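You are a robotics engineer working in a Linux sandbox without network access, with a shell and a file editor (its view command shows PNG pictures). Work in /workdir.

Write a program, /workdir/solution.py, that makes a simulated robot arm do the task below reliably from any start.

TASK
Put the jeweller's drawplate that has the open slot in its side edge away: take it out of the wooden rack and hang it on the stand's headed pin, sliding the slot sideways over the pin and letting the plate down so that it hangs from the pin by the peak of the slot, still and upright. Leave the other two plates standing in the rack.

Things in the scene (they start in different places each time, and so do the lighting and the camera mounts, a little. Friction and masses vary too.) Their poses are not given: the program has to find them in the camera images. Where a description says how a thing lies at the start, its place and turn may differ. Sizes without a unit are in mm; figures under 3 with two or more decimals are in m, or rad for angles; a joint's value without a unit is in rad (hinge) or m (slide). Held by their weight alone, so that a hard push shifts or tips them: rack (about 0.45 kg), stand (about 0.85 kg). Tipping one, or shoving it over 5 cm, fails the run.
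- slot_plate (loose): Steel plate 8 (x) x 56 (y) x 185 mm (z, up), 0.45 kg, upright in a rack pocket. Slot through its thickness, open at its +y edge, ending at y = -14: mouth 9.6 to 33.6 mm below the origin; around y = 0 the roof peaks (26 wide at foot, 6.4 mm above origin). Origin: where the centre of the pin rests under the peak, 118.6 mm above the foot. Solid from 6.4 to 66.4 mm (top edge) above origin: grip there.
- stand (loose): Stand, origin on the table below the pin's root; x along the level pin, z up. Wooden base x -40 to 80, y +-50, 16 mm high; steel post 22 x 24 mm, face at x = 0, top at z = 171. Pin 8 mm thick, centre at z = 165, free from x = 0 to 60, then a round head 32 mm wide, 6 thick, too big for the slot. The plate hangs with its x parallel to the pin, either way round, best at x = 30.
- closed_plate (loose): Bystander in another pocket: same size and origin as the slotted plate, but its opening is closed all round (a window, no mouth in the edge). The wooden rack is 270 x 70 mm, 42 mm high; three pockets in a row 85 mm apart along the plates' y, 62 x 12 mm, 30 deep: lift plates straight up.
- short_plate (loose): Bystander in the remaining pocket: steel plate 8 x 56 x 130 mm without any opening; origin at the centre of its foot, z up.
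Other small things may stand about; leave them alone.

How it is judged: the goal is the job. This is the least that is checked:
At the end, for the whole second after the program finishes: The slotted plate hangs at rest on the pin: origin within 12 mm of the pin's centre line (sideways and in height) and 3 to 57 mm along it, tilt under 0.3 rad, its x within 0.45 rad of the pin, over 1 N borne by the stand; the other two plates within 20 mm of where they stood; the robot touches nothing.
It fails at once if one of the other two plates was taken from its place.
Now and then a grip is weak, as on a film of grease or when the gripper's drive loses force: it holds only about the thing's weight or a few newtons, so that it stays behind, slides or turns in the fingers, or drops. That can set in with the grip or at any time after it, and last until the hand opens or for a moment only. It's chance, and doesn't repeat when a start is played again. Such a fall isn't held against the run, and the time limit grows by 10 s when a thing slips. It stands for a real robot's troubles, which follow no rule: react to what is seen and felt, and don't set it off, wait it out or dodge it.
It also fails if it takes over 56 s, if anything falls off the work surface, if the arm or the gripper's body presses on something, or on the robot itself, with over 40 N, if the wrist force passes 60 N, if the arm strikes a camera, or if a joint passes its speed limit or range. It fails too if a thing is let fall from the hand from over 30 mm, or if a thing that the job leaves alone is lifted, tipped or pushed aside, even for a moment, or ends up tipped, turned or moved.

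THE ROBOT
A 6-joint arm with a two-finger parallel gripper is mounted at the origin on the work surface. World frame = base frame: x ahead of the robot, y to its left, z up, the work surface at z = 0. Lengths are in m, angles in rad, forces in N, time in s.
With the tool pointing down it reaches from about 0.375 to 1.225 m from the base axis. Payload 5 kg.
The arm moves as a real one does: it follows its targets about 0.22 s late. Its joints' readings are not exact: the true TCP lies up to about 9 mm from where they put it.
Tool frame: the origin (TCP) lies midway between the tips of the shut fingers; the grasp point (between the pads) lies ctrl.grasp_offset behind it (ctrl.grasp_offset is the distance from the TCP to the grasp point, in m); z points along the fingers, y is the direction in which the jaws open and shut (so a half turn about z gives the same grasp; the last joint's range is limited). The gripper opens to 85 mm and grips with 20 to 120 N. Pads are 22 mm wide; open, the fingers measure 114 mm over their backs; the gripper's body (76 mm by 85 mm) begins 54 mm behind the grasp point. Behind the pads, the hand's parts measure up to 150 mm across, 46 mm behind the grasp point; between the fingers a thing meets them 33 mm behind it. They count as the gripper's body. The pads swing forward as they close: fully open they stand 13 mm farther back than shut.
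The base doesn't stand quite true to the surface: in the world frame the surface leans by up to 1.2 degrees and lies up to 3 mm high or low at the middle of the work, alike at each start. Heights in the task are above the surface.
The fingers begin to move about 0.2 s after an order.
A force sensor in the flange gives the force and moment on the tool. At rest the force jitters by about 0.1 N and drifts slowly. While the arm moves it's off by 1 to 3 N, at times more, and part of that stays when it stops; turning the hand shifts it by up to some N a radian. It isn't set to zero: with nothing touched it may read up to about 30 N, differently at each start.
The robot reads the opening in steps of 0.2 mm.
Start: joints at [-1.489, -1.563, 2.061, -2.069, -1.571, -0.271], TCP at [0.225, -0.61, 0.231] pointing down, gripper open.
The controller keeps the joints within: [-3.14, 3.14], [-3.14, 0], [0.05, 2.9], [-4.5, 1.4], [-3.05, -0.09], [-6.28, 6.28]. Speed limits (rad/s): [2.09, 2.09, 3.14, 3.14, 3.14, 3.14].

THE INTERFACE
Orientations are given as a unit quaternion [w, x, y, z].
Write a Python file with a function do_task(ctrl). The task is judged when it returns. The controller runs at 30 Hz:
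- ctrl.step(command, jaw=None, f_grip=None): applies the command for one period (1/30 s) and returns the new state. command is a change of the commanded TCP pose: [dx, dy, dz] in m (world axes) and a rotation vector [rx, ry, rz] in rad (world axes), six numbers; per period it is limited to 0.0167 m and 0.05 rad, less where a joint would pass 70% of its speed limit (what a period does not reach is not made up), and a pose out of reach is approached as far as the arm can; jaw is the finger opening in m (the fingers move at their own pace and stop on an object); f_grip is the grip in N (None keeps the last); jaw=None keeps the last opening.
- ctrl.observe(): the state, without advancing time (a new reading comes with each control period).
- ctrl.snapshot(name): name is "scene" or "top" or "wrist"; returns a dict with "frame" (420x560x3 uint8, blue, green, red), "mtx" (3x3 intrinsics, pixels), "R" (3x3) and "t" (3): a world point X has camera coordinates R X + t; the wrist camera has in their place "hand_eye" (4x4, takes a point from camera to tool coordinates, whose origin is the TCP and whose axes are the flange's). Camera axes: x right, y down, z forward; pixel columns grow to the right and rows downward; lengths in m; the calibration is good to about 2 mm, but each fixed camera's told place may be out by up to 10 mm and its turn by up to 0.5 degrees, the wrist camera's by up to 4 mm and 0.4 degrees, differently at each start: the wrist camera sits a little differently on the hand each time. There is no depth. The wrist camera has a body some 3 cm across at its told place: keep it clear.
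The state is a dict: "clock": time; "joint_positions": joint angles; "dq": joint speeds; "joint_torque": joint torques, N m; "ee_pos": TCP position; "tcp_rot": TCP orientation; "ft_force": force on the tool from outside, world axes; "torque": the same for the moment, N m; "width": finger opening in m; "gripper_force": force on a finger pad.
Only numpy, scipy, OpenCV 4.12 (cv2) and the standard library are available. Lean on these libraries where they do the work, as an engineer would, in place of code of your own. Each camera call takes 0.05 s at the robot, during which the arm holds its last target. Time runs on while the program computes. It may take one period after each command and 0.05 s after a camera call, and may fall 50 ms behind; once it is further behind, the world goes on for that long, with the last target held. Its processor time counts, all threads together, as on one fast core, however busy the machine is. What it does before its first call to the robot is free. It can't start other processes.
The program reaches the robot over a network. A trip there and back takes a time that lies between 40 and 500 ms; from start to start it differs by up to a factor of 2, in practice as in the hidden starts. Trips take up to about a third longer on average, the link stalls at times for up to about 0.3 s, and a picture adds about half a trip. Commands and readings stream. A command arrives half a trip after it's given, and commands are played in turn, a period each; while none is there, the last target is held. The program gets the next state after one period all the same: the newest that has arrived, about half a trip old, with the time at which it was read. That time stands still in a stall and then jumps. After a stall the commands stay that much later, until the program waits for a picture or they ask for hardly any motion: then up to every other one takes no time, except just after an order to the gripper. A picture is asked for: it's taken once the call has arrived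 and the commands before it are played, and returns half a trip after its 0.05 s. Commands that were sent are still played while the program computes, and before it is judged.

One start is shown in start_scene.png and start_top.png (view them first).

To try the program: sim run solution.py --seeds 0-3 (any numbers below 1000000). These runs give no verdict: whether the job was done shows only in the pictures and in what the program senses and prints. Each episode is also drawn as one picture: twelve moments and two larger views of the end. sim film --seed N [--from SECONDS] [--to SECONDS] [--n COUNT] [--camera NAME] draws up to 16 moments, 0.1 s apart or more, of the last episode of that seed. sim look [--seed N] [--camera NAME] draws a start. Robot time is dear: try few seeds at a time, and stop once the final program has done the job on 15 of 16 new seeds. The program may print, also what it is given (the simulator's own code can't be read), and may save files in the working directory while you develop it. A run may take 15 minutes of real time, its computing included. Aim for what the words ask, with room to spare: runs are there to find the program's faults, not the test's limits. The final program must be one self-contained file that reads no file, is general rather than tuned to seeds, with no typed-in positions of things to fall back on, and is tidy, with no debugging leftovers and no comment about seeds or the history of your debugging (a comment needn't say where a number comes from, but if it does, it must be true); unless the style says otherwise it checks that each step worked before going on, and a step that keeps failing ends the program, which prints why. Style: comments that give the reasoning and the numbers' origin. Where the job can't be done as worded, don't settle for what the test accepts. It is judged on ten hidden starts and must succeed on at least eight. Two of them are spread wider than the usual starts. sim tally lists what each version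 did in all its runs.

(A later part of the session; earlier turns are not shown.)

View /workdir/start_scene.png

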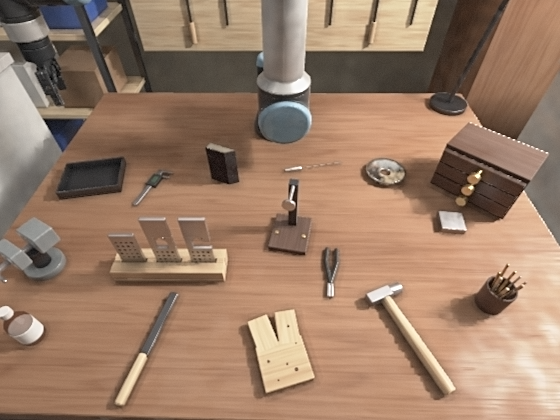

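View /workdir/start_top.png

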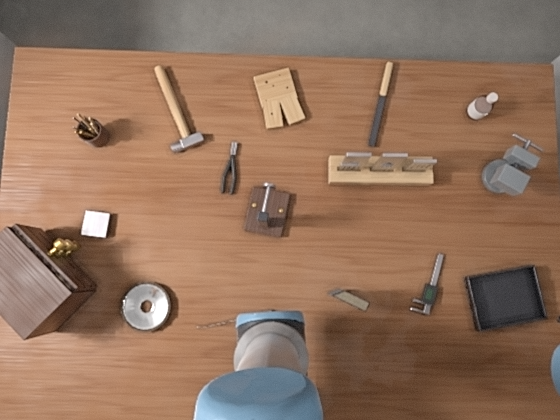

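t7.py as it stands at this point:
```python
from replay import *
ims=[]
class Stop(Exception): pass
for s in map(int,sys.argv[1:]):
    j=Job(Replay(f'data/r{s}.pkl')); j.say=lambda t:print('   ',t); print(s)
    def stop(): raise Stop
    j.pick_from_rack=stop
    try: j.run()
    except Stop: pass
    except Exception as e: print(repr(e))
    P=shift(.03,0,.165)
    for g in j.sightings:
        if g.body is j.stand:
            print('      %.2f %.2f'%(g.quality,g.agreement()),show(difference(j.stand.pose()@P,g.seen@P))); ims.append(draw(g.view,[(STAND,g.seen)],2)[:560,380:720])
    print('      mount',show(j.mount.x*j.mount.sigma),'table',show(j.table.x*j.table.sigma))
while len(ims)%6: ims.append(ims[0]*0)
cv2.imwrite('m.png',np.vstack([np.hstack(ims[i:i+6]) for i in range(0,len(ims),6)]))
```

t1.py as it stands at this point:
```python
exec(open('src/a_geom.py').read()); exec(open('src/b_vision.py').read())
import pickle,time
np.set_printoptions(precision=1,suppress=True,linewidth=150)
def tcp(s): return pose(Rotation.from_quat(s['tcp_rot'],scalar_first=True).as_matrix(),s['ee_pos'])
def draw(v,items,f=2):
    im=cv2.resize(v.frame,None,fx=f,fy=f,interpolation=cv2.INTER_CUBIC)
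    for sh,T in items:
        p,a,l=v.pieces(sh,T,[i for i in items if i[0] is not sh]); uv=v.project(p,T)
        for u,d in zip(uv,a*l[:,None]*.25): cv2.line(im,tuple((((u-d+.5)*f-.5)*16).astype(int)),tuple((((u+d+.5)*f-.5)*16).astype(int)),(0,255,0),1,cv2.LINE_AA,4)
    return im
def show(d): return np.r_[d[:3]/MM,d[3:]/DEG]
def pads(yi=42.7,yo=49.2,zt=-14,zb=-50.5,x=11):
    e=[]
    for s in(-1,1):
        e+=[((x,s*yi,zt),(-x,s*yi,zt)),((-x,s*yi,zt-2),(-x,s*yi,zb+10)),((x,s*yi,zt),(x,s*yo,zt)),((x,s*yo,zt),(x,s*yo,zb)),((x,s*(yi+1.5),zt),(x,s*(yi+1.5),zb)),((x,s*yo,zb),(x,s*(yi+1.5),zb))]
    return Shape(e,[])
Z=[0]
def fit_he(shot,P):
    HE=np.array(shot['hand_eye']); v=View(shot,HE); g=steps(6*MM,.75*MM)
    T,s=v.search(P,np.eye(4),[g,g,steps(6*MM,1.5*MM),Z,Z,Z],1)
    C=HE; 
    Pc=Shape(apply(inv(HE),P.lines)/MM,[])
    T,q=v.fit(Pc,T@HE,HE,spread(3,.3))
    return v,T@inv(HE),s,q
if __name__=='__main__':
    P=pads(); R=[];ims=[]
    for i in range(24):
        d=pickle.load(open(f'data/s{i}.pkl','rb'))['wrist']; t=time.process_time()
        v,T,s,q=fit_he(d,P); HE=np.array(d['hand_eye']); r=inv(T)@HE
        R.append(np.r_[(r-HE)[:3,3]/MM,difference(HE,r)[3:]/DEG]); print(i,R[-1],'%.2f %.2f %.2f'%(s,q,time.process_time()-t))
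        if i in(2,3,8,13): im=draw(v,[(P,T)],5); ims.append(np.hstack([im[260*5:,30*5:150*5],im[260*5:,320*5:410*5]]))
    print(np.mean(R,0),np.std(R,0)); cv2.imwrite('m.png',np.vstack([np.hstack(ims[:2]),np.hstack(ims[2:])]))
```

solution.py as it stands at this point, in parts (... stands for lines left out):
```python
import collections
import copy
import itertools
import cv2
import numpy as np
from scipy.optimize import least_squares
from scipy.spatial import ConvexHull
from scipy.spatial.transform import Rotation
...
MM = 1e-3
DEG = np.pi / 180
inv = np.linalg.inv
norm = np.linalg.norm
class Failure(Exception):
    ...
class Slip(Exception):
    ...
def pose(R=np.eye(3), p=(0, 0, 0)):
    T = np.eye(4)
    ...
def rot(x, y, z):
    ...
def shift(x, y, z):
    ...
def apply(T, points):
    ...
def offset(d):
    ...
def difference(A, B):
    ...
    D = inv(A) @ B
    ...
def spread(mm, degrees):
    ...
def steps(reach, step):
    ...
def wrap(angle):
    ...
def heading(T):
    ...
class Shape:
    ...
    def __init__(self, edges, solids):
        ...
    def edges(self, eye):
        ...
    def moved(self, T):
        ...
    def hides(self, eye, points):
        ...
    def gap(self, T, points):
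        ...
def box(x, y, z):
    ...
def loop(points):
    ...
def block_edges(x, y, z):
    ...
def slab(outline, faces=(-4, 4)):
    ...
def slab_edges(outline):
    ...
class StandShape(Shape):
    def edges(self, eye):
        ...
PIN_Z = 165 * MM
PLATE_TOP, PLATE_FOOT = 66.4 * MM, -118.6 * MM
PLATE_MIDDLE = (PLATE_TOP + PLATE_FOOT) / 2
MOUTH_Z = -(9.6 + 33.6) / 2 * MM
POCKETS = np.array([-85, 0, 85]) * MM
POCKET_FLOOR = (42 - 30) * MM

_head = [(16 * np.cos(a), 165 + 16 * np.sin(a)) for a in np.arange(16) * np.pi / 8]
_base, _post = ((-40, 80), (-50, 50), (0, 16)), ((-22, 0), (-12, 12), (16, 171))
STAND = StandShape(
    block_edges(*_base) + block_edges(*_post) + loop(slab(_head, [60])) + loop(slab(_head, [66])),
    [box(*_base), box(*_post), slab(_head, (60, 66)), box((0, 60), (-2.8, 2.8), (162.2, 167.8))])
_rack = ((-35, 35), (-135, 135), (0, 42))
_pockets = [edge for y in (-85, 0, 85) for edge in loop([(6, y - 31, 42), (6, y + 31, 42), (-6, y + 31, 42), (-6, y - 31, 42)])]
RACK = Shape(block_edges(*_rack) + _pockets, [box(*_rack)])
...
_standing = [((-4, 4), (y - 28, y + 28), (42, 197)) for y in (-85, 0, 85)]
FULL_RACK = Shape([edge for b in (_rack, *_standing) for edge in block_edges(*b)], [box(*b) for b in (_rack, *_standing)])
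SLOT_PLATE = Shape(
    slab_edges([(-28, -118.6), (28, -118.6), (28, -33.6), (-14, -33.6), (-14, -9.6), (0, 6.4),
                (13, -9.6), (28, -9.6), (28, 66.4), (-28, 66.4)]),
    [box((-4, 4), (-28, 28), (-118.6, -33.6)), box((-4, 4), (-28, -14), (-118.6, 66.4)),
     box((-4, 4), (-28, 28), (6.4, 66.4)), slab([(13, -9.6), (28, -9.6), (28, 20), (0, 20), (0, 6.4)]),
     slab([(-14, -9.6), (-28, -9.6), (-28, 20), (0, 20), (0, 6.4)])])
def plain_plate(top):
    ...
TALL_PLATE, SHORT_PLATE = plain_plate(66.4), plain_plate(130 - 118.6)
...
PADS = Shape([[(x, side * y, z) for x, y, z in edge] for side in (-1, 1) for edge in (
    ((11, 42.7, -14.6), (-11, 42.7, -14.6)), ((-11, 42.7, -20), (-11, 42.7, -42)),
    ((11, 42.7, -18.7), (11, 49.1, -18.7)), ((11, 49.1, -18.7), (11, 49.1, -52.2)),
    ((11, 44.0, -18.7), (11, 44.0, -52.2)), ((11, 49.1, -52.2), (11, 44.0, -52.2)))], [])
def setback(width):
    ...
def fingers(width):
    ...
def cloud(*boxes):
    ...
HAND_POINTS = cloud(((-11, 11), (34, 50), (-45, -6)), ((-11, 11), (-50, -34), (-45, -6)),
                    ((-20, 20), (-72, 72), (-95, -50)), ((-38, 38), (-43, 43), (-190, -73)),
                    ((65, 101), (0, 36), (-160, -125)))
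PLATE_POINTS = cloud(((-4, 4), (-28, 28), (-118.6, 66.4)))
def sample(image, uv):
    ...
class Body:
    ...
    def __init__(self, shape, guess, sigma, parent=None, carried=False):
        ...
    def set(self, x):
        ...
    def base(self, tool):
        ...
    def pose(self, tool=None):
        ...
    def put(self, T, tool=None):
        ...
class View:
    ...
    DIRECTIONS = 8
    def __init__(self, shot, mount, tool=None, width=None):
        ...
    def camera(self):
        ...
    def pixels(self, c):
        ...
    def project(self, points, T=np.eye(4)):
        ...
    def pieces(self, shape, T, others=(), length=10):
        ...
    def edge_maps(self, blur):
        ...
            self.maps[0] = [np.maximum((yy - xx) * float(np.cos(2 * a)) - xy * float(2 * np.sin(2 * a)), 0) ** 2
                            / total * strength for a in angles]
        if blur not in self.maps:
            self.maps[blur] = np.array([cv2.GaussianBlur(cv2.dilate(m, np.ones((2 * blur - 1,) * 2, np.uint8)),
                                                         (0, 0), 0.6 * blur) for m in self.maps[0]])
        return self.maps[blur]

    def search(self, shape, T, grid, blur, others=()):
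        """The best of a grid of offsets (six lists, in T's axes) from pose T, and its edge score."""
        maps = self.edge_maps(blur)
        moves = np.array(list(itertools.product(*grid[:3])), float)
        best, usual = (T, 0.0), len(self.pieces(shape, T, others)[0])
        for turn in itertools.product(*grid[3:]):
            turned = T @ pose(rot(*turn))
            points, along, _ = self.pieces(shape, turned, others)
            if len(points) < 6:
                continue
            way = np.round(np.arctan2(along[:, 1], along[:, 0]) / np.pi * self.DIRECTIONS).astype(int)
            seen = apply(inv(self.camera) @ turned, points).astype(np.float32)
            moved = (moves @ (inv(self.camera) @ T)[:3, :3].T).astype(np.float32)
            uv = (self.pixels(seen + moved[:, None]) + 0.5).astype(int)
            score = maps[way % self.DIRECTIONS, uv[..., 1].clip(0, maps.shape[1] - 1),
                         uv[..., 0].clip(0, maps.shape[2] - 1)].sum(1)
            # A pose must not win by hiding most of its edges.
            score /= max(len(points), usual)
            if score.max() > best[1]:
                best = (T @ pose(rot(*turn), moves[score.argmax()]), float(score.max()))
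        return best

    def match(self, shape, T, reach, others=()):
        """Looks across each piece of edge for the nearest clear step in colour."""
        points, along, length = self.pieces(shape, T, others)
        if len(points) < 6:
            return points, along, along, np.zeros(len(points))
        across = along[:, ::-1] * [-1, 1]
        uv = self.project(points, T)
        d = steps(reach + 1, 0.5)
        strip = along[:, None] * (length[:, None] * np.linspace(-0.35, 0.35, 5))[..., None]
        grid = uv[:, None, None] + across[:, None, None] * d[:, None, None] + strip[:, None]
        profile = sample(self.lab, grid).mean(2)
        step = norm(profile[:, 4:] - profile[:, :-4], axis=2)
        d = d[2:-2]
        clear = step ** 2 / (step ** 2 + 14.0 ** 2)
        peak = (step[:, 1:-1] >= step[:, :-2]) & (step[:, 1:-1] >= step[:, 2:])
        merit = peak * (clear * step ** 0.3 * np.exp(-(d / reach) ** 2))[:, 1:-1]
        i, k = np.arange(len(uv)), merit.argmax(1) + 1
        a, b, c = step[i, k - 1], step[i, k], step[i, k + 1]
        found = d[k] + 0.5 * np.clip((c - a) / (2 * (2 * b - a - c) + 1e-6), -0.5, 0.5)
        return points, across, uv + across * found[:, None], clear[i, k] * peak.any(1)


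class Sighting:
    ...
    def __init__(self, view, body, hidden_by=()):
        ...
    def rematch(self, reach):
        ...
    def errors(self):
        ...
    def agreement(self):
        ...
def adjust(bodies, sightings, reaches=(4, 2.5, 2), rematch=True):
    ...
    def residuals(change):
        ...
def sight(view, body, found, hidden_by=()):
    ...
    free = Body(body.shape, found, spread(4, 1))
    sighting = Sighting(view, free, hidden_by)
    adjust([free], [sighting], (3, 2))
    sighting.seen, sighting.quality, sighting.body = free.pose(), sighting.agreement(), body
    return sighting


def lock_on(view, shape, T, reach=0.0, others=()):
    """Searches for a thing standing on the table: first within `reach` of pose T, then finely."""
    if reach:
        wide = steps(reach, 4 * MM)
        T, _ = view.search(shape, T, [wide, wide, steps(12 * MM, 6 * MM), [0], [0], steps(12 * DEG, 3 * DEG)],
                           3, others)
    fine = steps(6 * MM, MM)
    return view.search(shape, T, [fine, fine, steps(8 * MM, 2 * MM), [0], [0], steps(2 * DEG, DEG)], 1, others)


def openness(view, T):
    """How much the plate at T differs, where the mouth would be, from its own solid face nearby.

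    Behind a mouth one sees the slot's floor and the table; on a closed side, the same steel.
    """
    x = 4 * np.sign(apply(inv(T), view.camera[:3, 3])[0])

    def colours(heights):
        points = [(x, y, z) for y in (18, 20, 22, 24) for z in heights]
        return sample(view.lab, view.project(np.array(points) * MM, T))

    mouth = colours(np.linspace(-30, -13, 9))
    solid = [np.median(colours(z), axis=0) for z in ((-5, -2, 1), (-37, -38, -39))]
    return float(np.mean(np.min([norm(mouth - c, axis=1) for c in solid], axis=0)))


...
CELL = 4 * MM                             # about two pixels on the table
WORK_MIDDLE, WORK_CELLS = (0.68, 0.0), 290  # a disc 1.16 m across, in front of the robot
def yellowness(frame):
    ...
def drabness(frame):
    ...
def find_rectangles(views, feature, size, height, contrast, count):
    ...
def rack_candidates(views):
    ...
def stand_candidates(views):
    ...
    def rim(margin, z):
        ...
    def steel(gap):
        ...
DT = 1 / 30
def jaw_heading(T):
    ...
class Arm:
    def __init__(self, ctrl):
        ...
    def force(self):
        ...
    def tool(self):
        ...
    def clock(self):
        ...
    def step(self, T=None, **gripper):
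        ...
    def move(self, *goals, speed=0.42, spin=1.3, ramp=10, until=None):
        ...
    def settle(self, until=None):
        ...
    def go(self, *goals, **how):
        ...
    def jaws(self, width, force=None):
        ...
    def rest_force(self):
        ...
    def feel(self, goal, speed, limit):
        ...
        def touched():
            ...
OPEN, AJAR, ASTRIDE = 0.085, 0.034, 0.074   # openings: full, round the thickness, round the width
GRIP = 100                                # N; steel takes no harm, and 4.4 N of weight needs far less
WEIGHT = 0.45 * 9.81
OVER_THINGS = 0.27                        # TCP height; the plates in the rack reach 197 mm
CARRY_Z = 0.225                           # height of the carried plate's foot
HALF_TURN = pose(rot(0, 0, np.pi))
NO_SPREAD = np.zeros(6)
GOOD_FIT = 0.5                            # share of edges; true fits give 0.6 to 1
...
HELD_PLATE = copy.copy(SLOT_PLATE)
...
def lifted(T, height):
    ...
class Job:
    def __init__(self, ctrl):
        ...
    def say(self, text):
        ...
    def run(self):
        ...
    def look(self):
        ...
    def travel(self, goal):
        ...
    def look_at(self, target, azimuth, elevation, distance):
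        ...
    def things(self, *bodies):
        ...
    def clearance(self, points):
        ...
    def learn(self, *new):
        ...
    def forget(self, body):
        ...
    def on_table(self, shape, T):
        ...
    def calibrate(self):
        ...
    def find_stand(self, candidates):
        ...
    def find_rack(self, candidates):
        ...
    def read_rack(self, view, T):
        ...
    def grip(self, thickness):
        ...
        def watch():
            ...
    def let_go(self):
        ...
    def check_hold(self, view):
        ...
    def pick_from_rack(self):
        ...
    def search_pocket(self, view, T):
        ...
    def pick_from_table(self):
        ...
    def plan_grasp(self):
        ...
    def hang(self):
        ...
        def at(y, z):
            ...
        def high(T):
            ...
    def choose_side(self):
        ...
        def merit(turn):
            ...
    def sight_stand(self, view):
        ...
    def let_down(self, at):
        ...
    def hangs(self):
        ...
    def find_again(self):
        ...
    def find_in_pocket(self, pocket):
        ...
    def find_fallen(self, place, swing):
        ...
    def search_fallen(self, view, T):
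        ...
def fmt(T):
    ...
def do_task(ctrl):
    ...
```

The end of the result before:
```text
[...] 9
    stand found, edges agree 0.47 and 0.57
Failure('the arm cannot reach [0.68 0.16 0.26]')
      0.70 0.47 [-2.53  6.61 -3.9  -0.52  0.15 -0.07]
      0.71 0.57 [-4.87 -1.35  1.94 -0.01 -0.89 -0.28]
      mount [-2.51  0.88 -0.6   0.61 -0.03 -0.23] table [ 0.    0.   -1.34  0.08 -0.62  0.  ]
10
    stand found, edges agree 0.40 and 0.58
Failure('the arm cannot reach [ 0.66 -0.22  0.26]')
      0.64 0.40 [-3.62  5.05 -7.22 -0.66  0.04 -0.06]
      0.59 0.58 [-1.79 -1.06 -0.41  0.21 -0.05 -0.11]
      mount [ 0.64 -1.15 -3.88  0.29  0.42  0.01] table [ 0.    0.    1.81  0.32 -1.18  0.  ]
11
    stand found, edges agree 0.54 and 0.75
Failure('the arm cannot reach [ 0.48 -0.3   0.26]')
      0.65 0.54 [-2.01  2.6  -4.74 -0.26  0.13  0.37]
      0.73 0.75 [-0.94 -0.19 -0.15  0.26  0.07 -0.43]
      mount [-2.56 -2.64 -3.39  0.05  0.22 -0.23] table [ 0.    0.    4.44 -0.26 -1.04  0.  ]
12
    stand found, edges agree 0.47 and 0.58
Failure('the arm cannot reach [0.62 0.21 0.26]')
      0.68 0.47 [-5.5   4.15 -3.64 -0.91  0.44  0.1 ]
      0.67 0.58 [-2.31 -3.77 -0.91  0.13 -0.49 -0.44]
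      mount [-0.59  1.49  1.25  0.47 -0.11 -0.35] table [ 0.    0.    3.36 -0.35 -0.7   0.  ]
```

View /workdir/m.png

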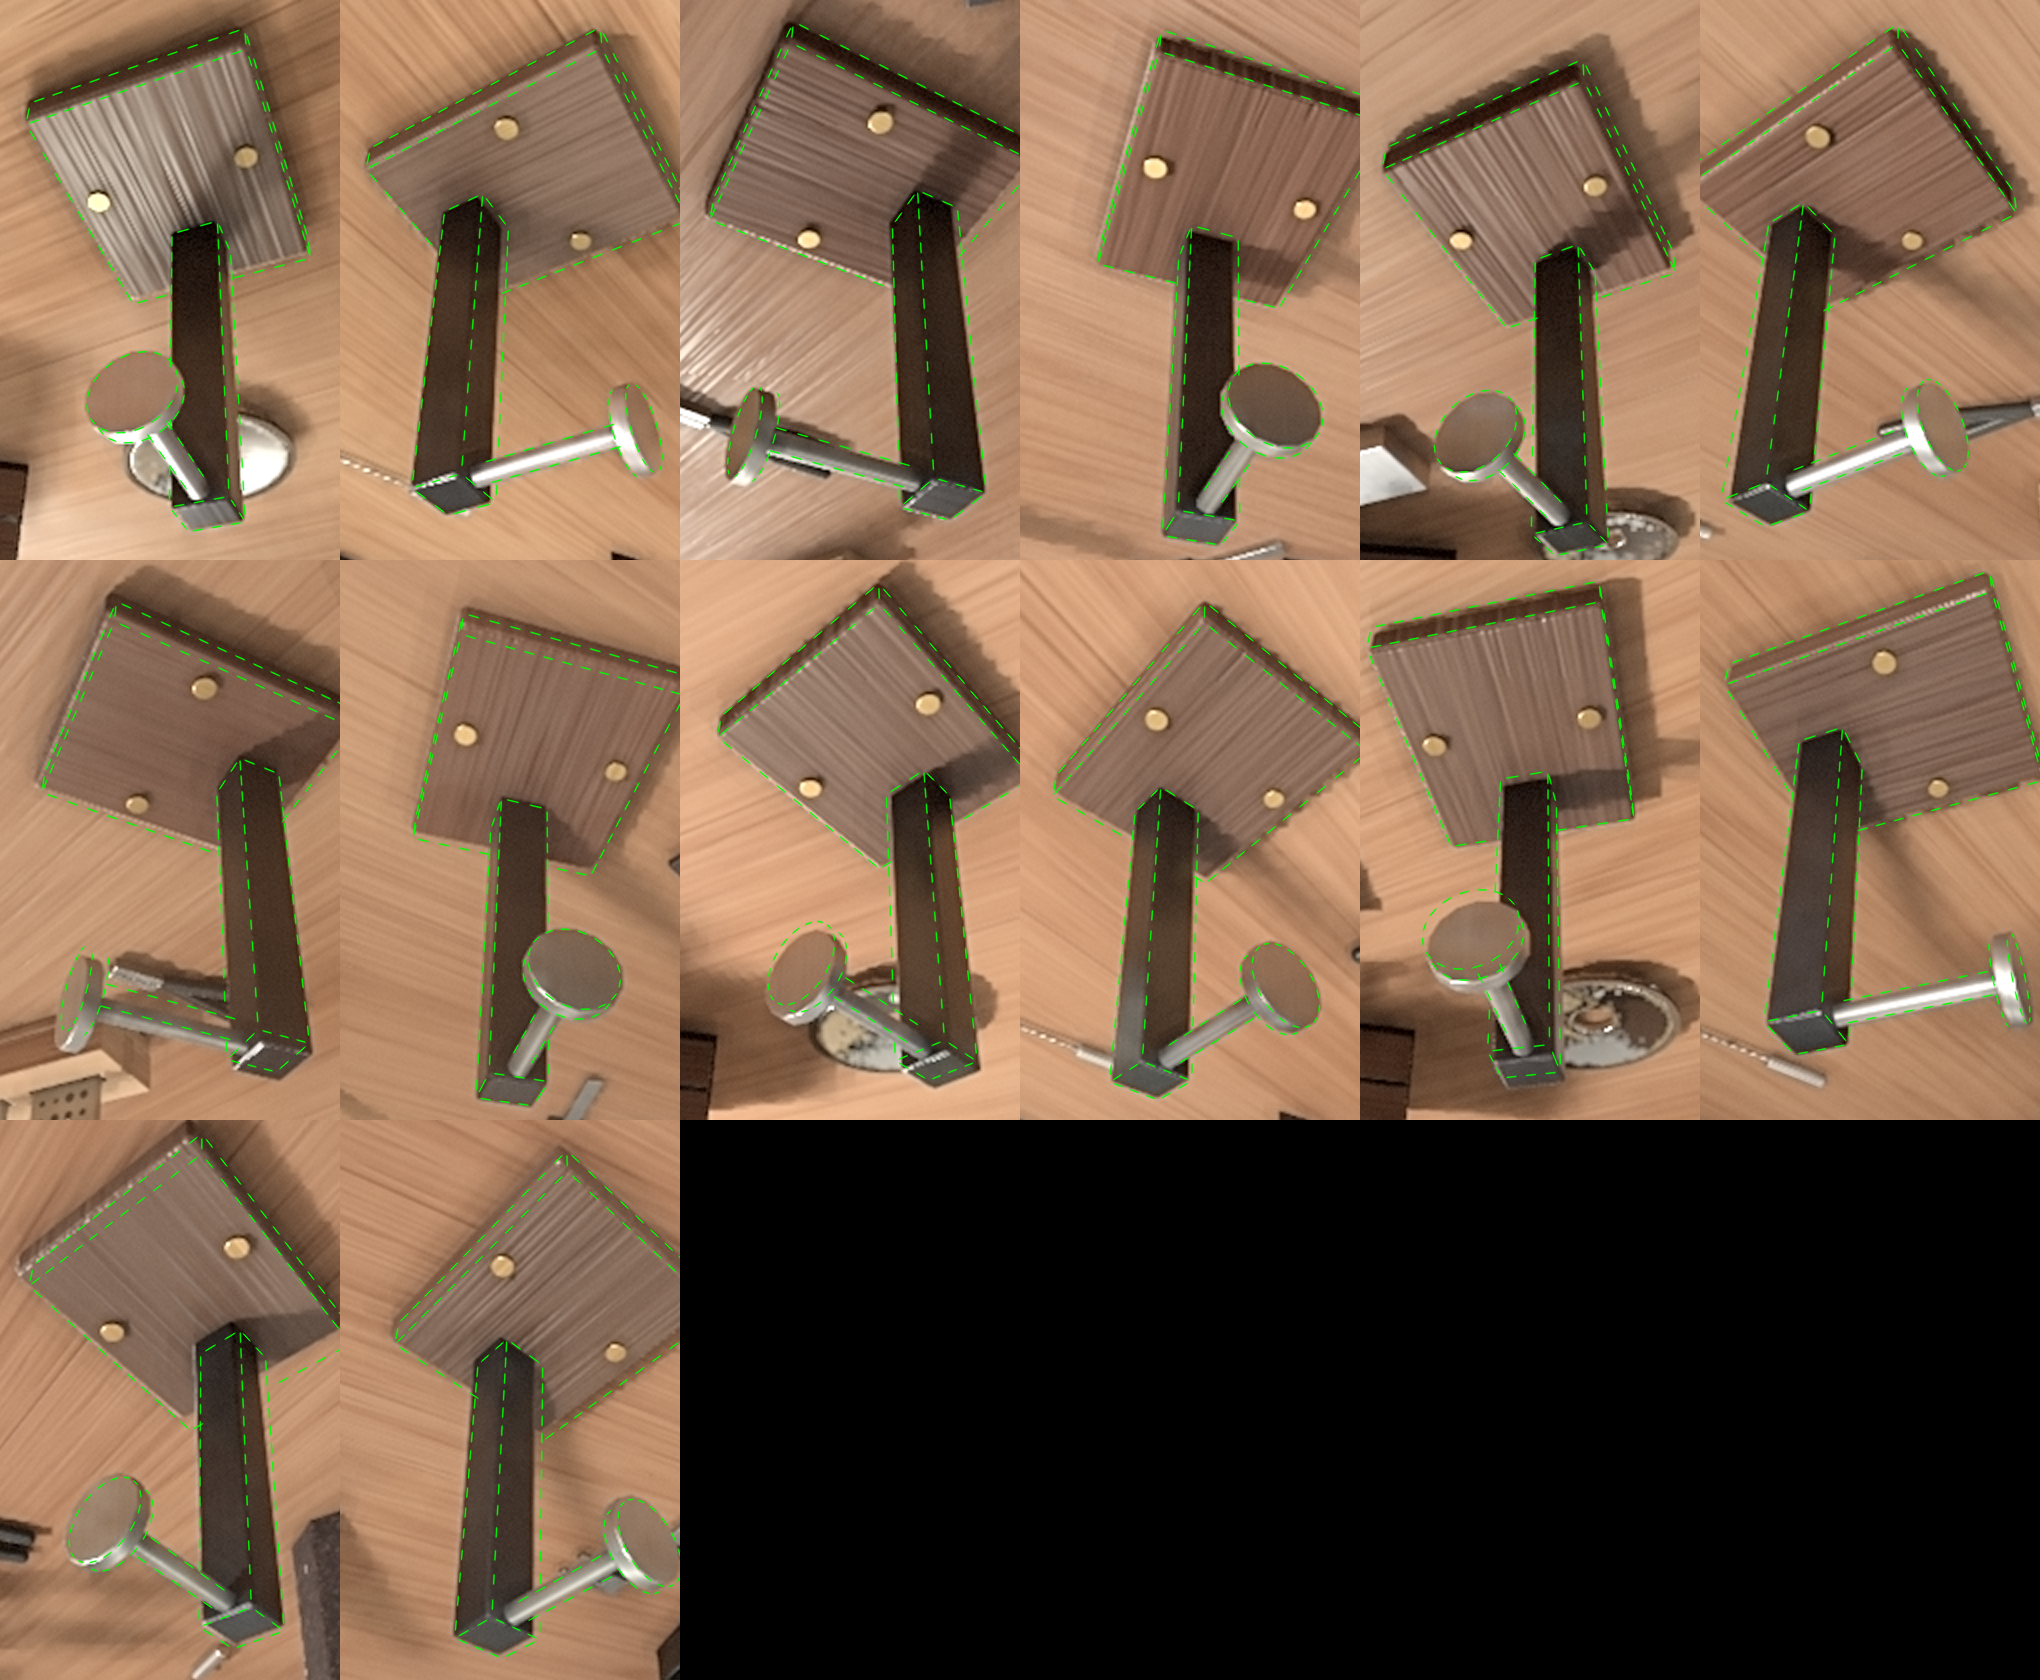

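```bash
cd /workdir; python3 - <<'E'
s=open('src/b_vision.py').read()
a=s.index('    def search('); b=s.index('    def match(')
s=s[:a]+'''    def search(self, shape, T, grid, blur, others=(), about=None):
        """The best of a grid of offsets from pose T, and its edge score.

        The grid is six lists: shifts along, and turns about, the axes of `about` (by default T).
        """
        about = T if about is None else about
        maps, to_camera, inner = self.edge_maps(blur), inv(self.camera), inv(about) @ T
        moves = np.array(list(itertools.product(*grid[:3])), float)
        moved = (moves @ (to_camera @ about)[:3, :3].T).T.astype(np.float32)[:, :, None]
        (fx, _, cx), (_, fy, cy) = self.K[:2].tolist()
        _, h, w = maps.shape
        best, usual = (T, 0.0), len(self.pieces(shape, T, others)[0])
        for turn in itertools.product(*grid[3:]):
            turned = about @ offset([0, 0, 0, *turn]) @ inner
            points, along, _ = self.pieces(shape, turned, others)
            if len(points) < 6:
                continue
            way = np.round(np.arctan2(along[:, 1], along[:, 0]) / np.pi * self.DIRECTIONS).astype(np.int32)
            x, y, z = apply(to_camera @ turned, points).T.astype(np.float32)[:, None] + moved
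            column = (x / z * fx + (cx + 0.5)).astype(np.int32).clip(0, w - 1)
            row = (y / z * fy + (cy + 0.5)).astype(np.int32).clip(0, h - 1)
            # Not a plain mean: a pose must not win by hiding most of its edges.
            score = maps.take((way % self.DIRECTIONS * h + row) * w + column).sum(1) / max(len(points), usual)
            if score.max() > best[1]:
                best = (about @ offset([*moves[score.argmax()], *turn]) @ inner, float(score.max()))
        return best

    def sight_line(self, shape, T):
        """A frame in the middle of the shape, its z along the line of sight."""
        middle = apply(T, shape.lines.mean((0, 1)))
        z = middle - self.camera[:3, 3]
        x = np.cross(self.camera[:3, 1], z)
        return pose(np.column_stack([v / norm(v) for v in (x, np.cross(z, x), z)]), middle)

'''+s[b:]
a=s.index('def lock_on('); b=s.index('def openness(')
s=s[:a]+'''def lock_on(view, shape, T, reach=0.0, others=()):
    """Coarse-to-fine search from pose T; with a `reach`, first that far over the table.

    A picture fixes depth far less sharply than the other two directions, hence the longer steps.
    """
    if reach:
        wide = steps(reach, 4 * MM)
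        T, _ = view.search(shape, T, [wide, wide, steps(12 * MM, 6 * MM), [0], [0], steps(12 * DEG, 3 * DEG)],
                           3, others)
    for blur, aside, depth, turn in ((2, steps(6 * MM, 1.5 * MM), steps(16 * MM, 4 * MM), 1.5 * DEG),
                                     (1, steps(1.4 * MM, 0.7 * MM), steps(8 * MM, 2 * MM), 0.7 * DEG)):
        T, score = view.search(shape, T, [aside, aside, depth, *[steps(turn, turn)] * 3], blur, others,
                               view.sight_line(shape, T))
    return T, score


'''+s[b:]
open('src/b_vision.py','w').write(s)
s=open('replay.py').read()
s+='''
def _go(self,*g,**k): self.target=g[-1]
Arm.go=_go
'''
open('replay.py','w').write(s)
E
cat src/*.py > solution.py; time python3 t7.py 6 7 8 9 10 11 12
```

View /workdir/m.png

```text
6
    stand found, edges agree 0.66 and 0.51
    rack: edges agree 0.74, mouth contrast 32 against 3
      0.76 0.66 [-2.93  1.58 -3.5  -0.26 -1.17  0.32]
      0.60 0.49 [-1.41 -3.57 -3.44  1.52 -0.07 -0.12]
      mount [-2.48 -1.18  1.7  -0.17  0.22  0.1 ] table [ 0.    0.    5.15 -0.14 -0.48  0.  ]
7
    stand found, edges agree 0.74 and 0.81
    rack: edges agree 0.78, mouth contrast 63 against 7
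      0.79 0.75 [-1.58  2.53 -1.56 -0.78 -0.08  0.36]
      0.81 0.81 [-1.15 -1.1  -0.72  0.04 -0.32  0.12]
      mount [ 0.91  0.1  -0.24  0.24 -0.22  0.1 ] table [ 0.    0.    5.8   0.03 -1.1   0.  ]
8
    stand found, edges agree 0.55 and 0.50
    rack: edges agree 0.80, mouth contrast 59 against 4
      0.67 0.54 [-4.32  2.39 -3.79 -0.55 -1.05  0.93]
      0.58 0.49 [-1.24 -1.96 -1.51  0.79 -0.31 -1.04]
      mount [ 0.71 -1.09 -0.48  0.04 -0.09 -0.22] table [ 0.    0.    5.31 -0.3  -0.77  0.  ]
9
    stand found, edges agree 0.77 and 0.73
    rack: edges agree 0.74, mouth contrast 32 against 6
      0.80 0.75 [-1.11  4.55 -2.48 -1.16 -0.28 -0.19]
      0.81 0.72 [-3.77 -0.82 -2.46  0.45 -0.7  -0.21]
      mount [-2.8  -0.43 -0.14 -0.    0.14 -0.09] table [ 0.    0.    5.02 -0.14 -0.94  0.  ]
10
    stand found, edges agree 0.73 and 0.57
    rack: edges agree 0.77, mouth contrast 56 against 3
      0.73 0.73 [-2.18  2.73 -2.56 -0.61 -0.72 -0.21]
      0.68 0.58 [-2.68 -2.39 -2.61  0.91 -0.46  0.09]
      mount [ 0.85 -1.65 -3.69  0.04  0.38  0.12] table [ 0.    0.    5.31 -0.11 -0.83  0.  ]
11
    stand found, edges agree 0.61 and 0.68
    rack: edges agree 0.79, mouth contrast 40 against 5
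      0.69 0.62 [-3.08  1.1  -2.12  0.34 -0.6   0.52]
      0.73 0.71 [-0.53 -0.6  -0.54  0.08  0.35 -0.31]
      mount [-1.63 -2.11 -3.38  0.2  -0.05  0.06] table [ 0.    0.    7.12 -0.42 -1.27  0.  ]
12
    stand found, edges agree 0.63 and 0.62
    rack: edges agree 0.61, mouth contrast 23 against 6
      0.67 0.62 [-4.75  4.52 -3.42 -0.78 -0.75  0.29]
      0.72 0.64 [-3.69 -3.7  -2.47  0.73 -0.1  -0.14]
      mount [-1.29  1.42  1.17  0.39  0.29 -0.11] table [ 0.    0.    5.84 -0.23 -1.24  0.  ]

real	0m36.820s
user	0m29.827s
sys	0m5.599s
```

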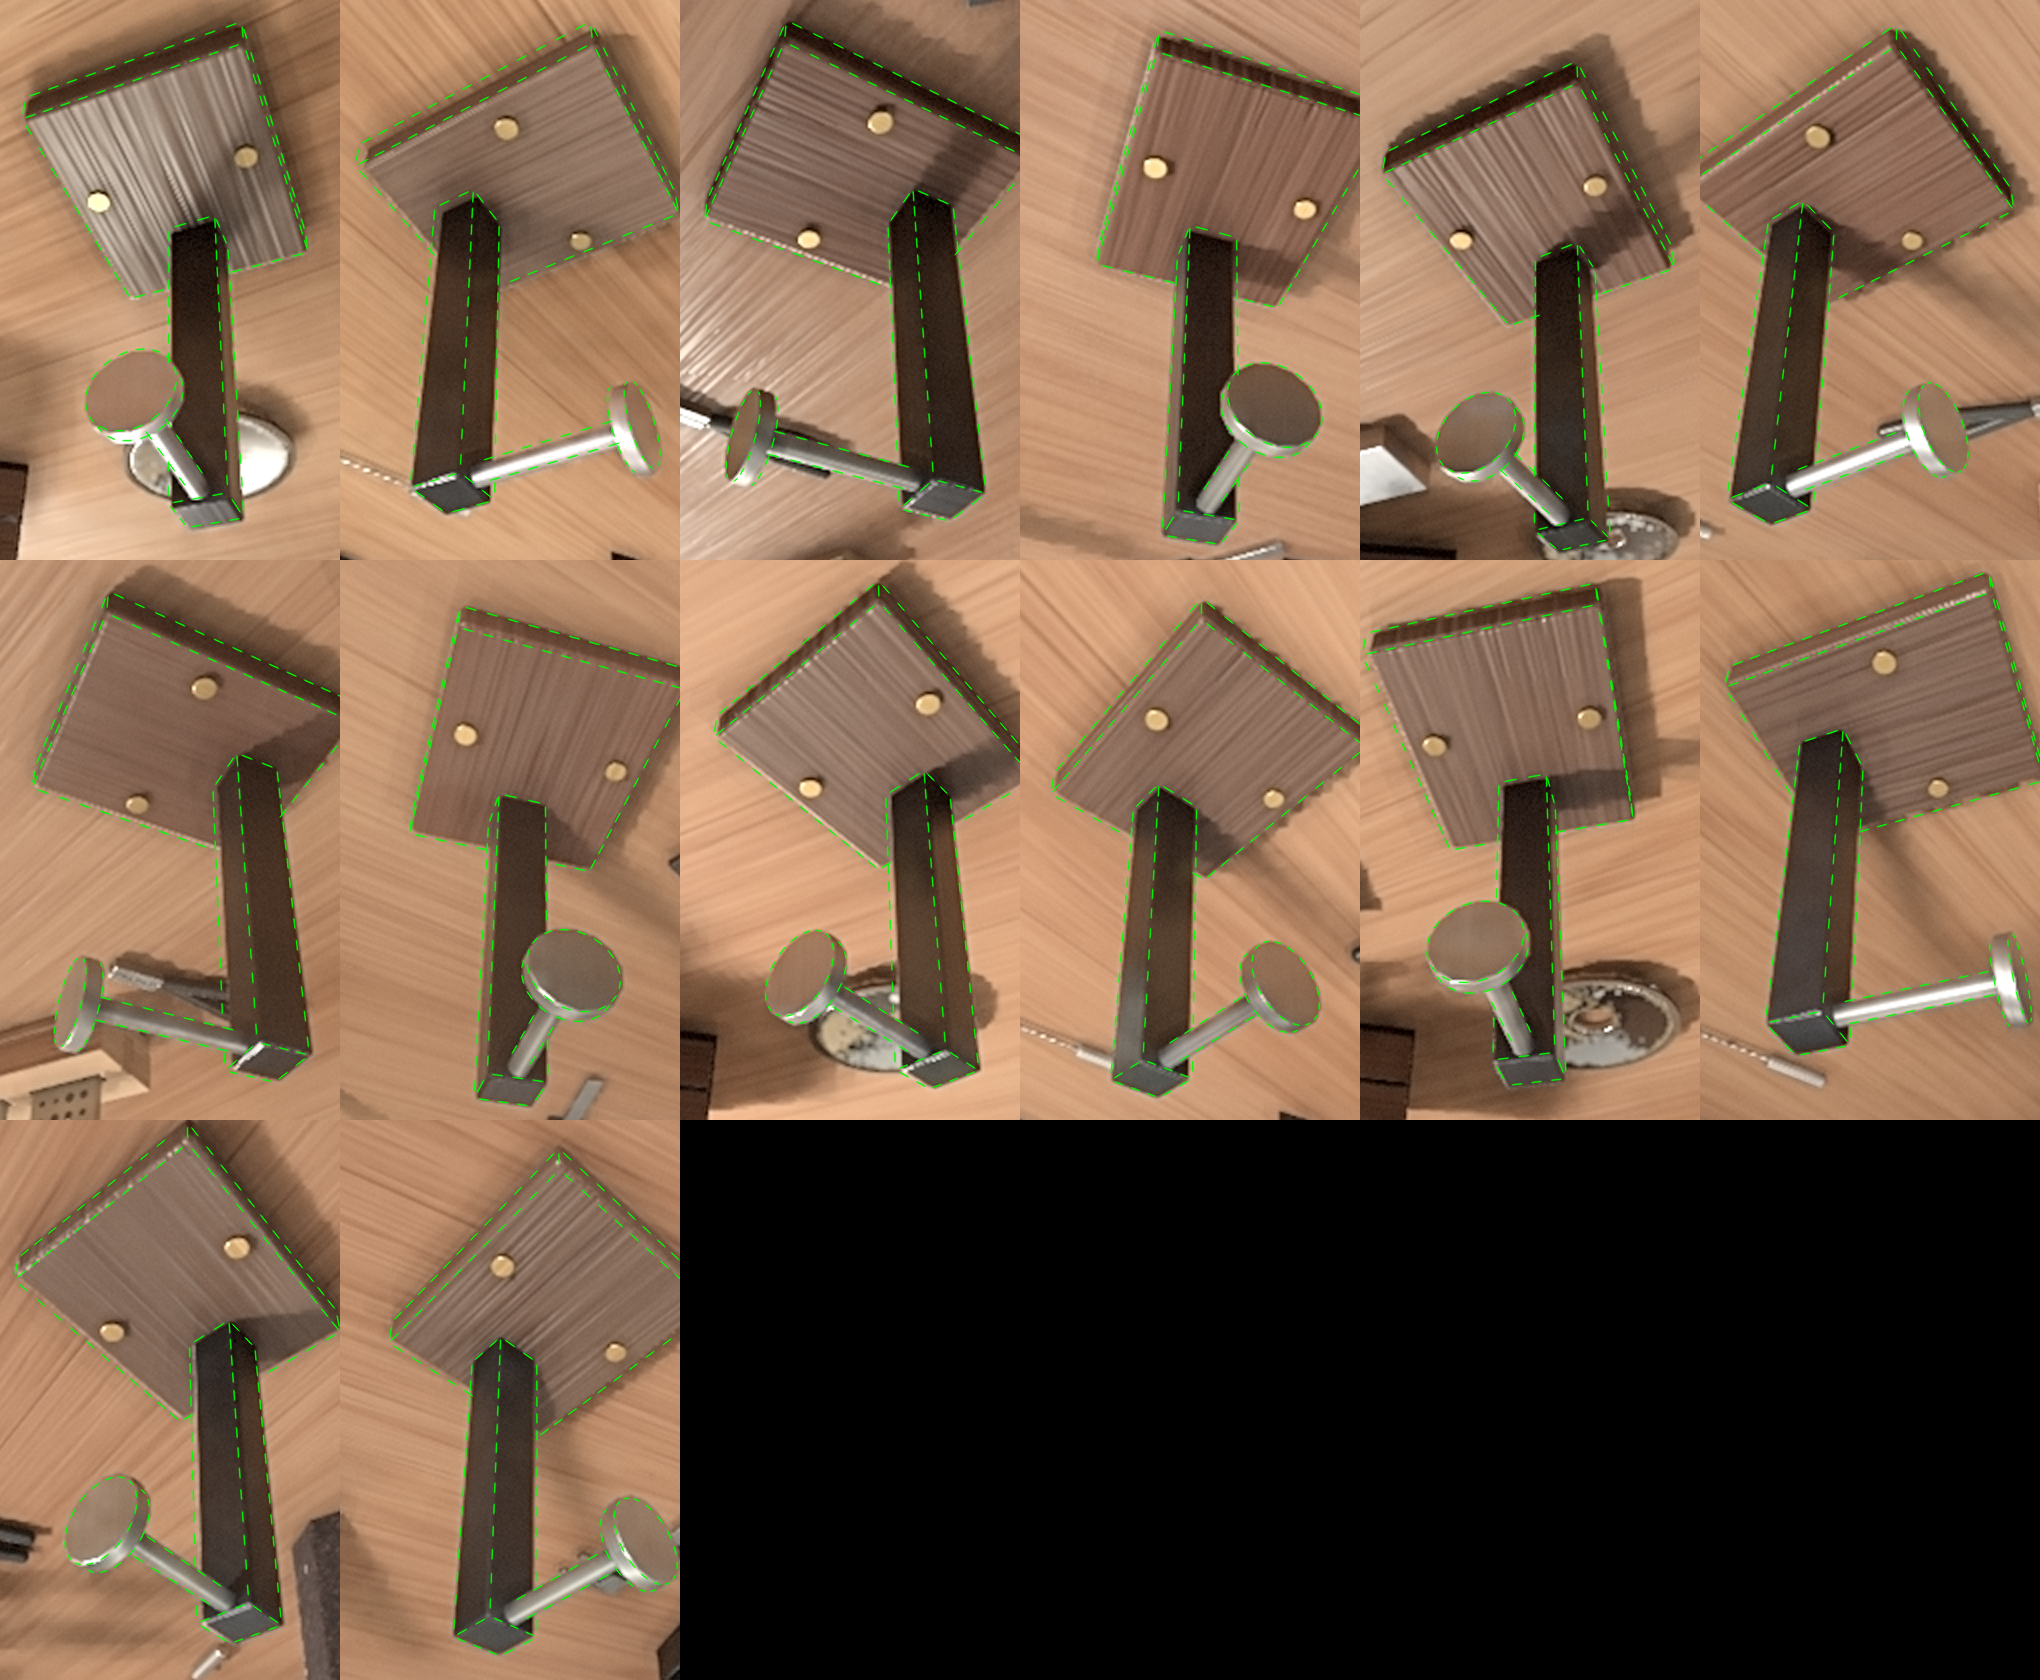

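```bash
cd /workdir; python3 - <<'E'
s=open('src/a_geom.py').read()
s=s.replace('''_base, _post = ((-40, 80), (-50, 50), (0, 16)), ((-22, 0), (-12, 12), (16, 171))''','''# Base and post have rounded edges, which show about 0.5 mm inside their nominal places.
_base, _post = ((-39.5, 79.5), (-49.5, 49.5), (0.5, 15.5)), ((-21.5, -0.5), (-11.5, 11.5), (16, 170.5))''')
open('src/a_geom.py','w').write(s)
E
cat src/*.py > solution.py; python3 t7.py 6 7 8 9 10 11 12 | grep -v mount
```

```text
6
    stand found, edges agree 0.84 and 0.65
    rack: edges agree 0.72, mouth contrast 33 against 3
      0.86 0.83 [-0.35  0.31 -0.76 -0.06 -0.48  0.03]
      0.62 0.63 [-1.07 -2.65 -2.52  0.89  0.13 -0.21]
7
    stand found, edges agree 0.84 and 0.85
    rack: edges agree 0.78, mouth contrast 63 against 7
      0.85 0.85 [-0.73  0.74 -0.99 -0.49 -0.23  0.53]
      0.85 0.86 [ 1.38  0.12  0.37 -0.06 -0.02  0.07]
8
    stand found, edges agree 0.72 and 0.73
    rack: edges agree 0.79, mouth contrast 59 against 4
      0.75 0.73 [-2.6   1.57 -2.92 -0.51 -0.91  0.44]
      0.71 0.74 [-0.12 -0.22 -0.68  0.37 -0.21 -0.63]
9
    stand found, edges agree 0.88 and 0.85
    rack: edges agree 0.74, mouth contrast 32 against 6
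      0.92 0.86 [-0.77  3.04 -2.26 -1.18 -0.35  0.11]
      0.88 0.85 [-1.16 -0.16 -1.24  0.3  -0.44 -0.15]
10
    stand found, edges agree 0.78 and 0.80
    rack: edges agree 0.75, mouth contrast 56 against 3
      0.82 0.78 [-1.74  2.26 -2.95 -0.82 -0.89  0.08]
      0.81 0.80 [-1.09 -0.81 -1.8   0.73 -0.42 -0.28]
11
    stand found, edges agree 0.81 and 0.69
    rack: edges agree 0.77, mouth contrast 39 against 5
      0.81 0.81 [ 0.65  0.17 -0.89  0.2  -0.58  0.09]
      0.78 0.70 [ 0.37  2.73  0.45 -0.07  0.12 -0.06]
12
    stand found, edges agree 0.58 and 0.78
    rack: edges agree 0.64, mouth contrast 23 against 6
      0.62 0.57 [-2.05  2.36 -2.11 -0.59 -0.71  0.27]
      0.74 0.77 [-1.18 -0.99 -1.26  0.44 -0.08 -0.18]
```

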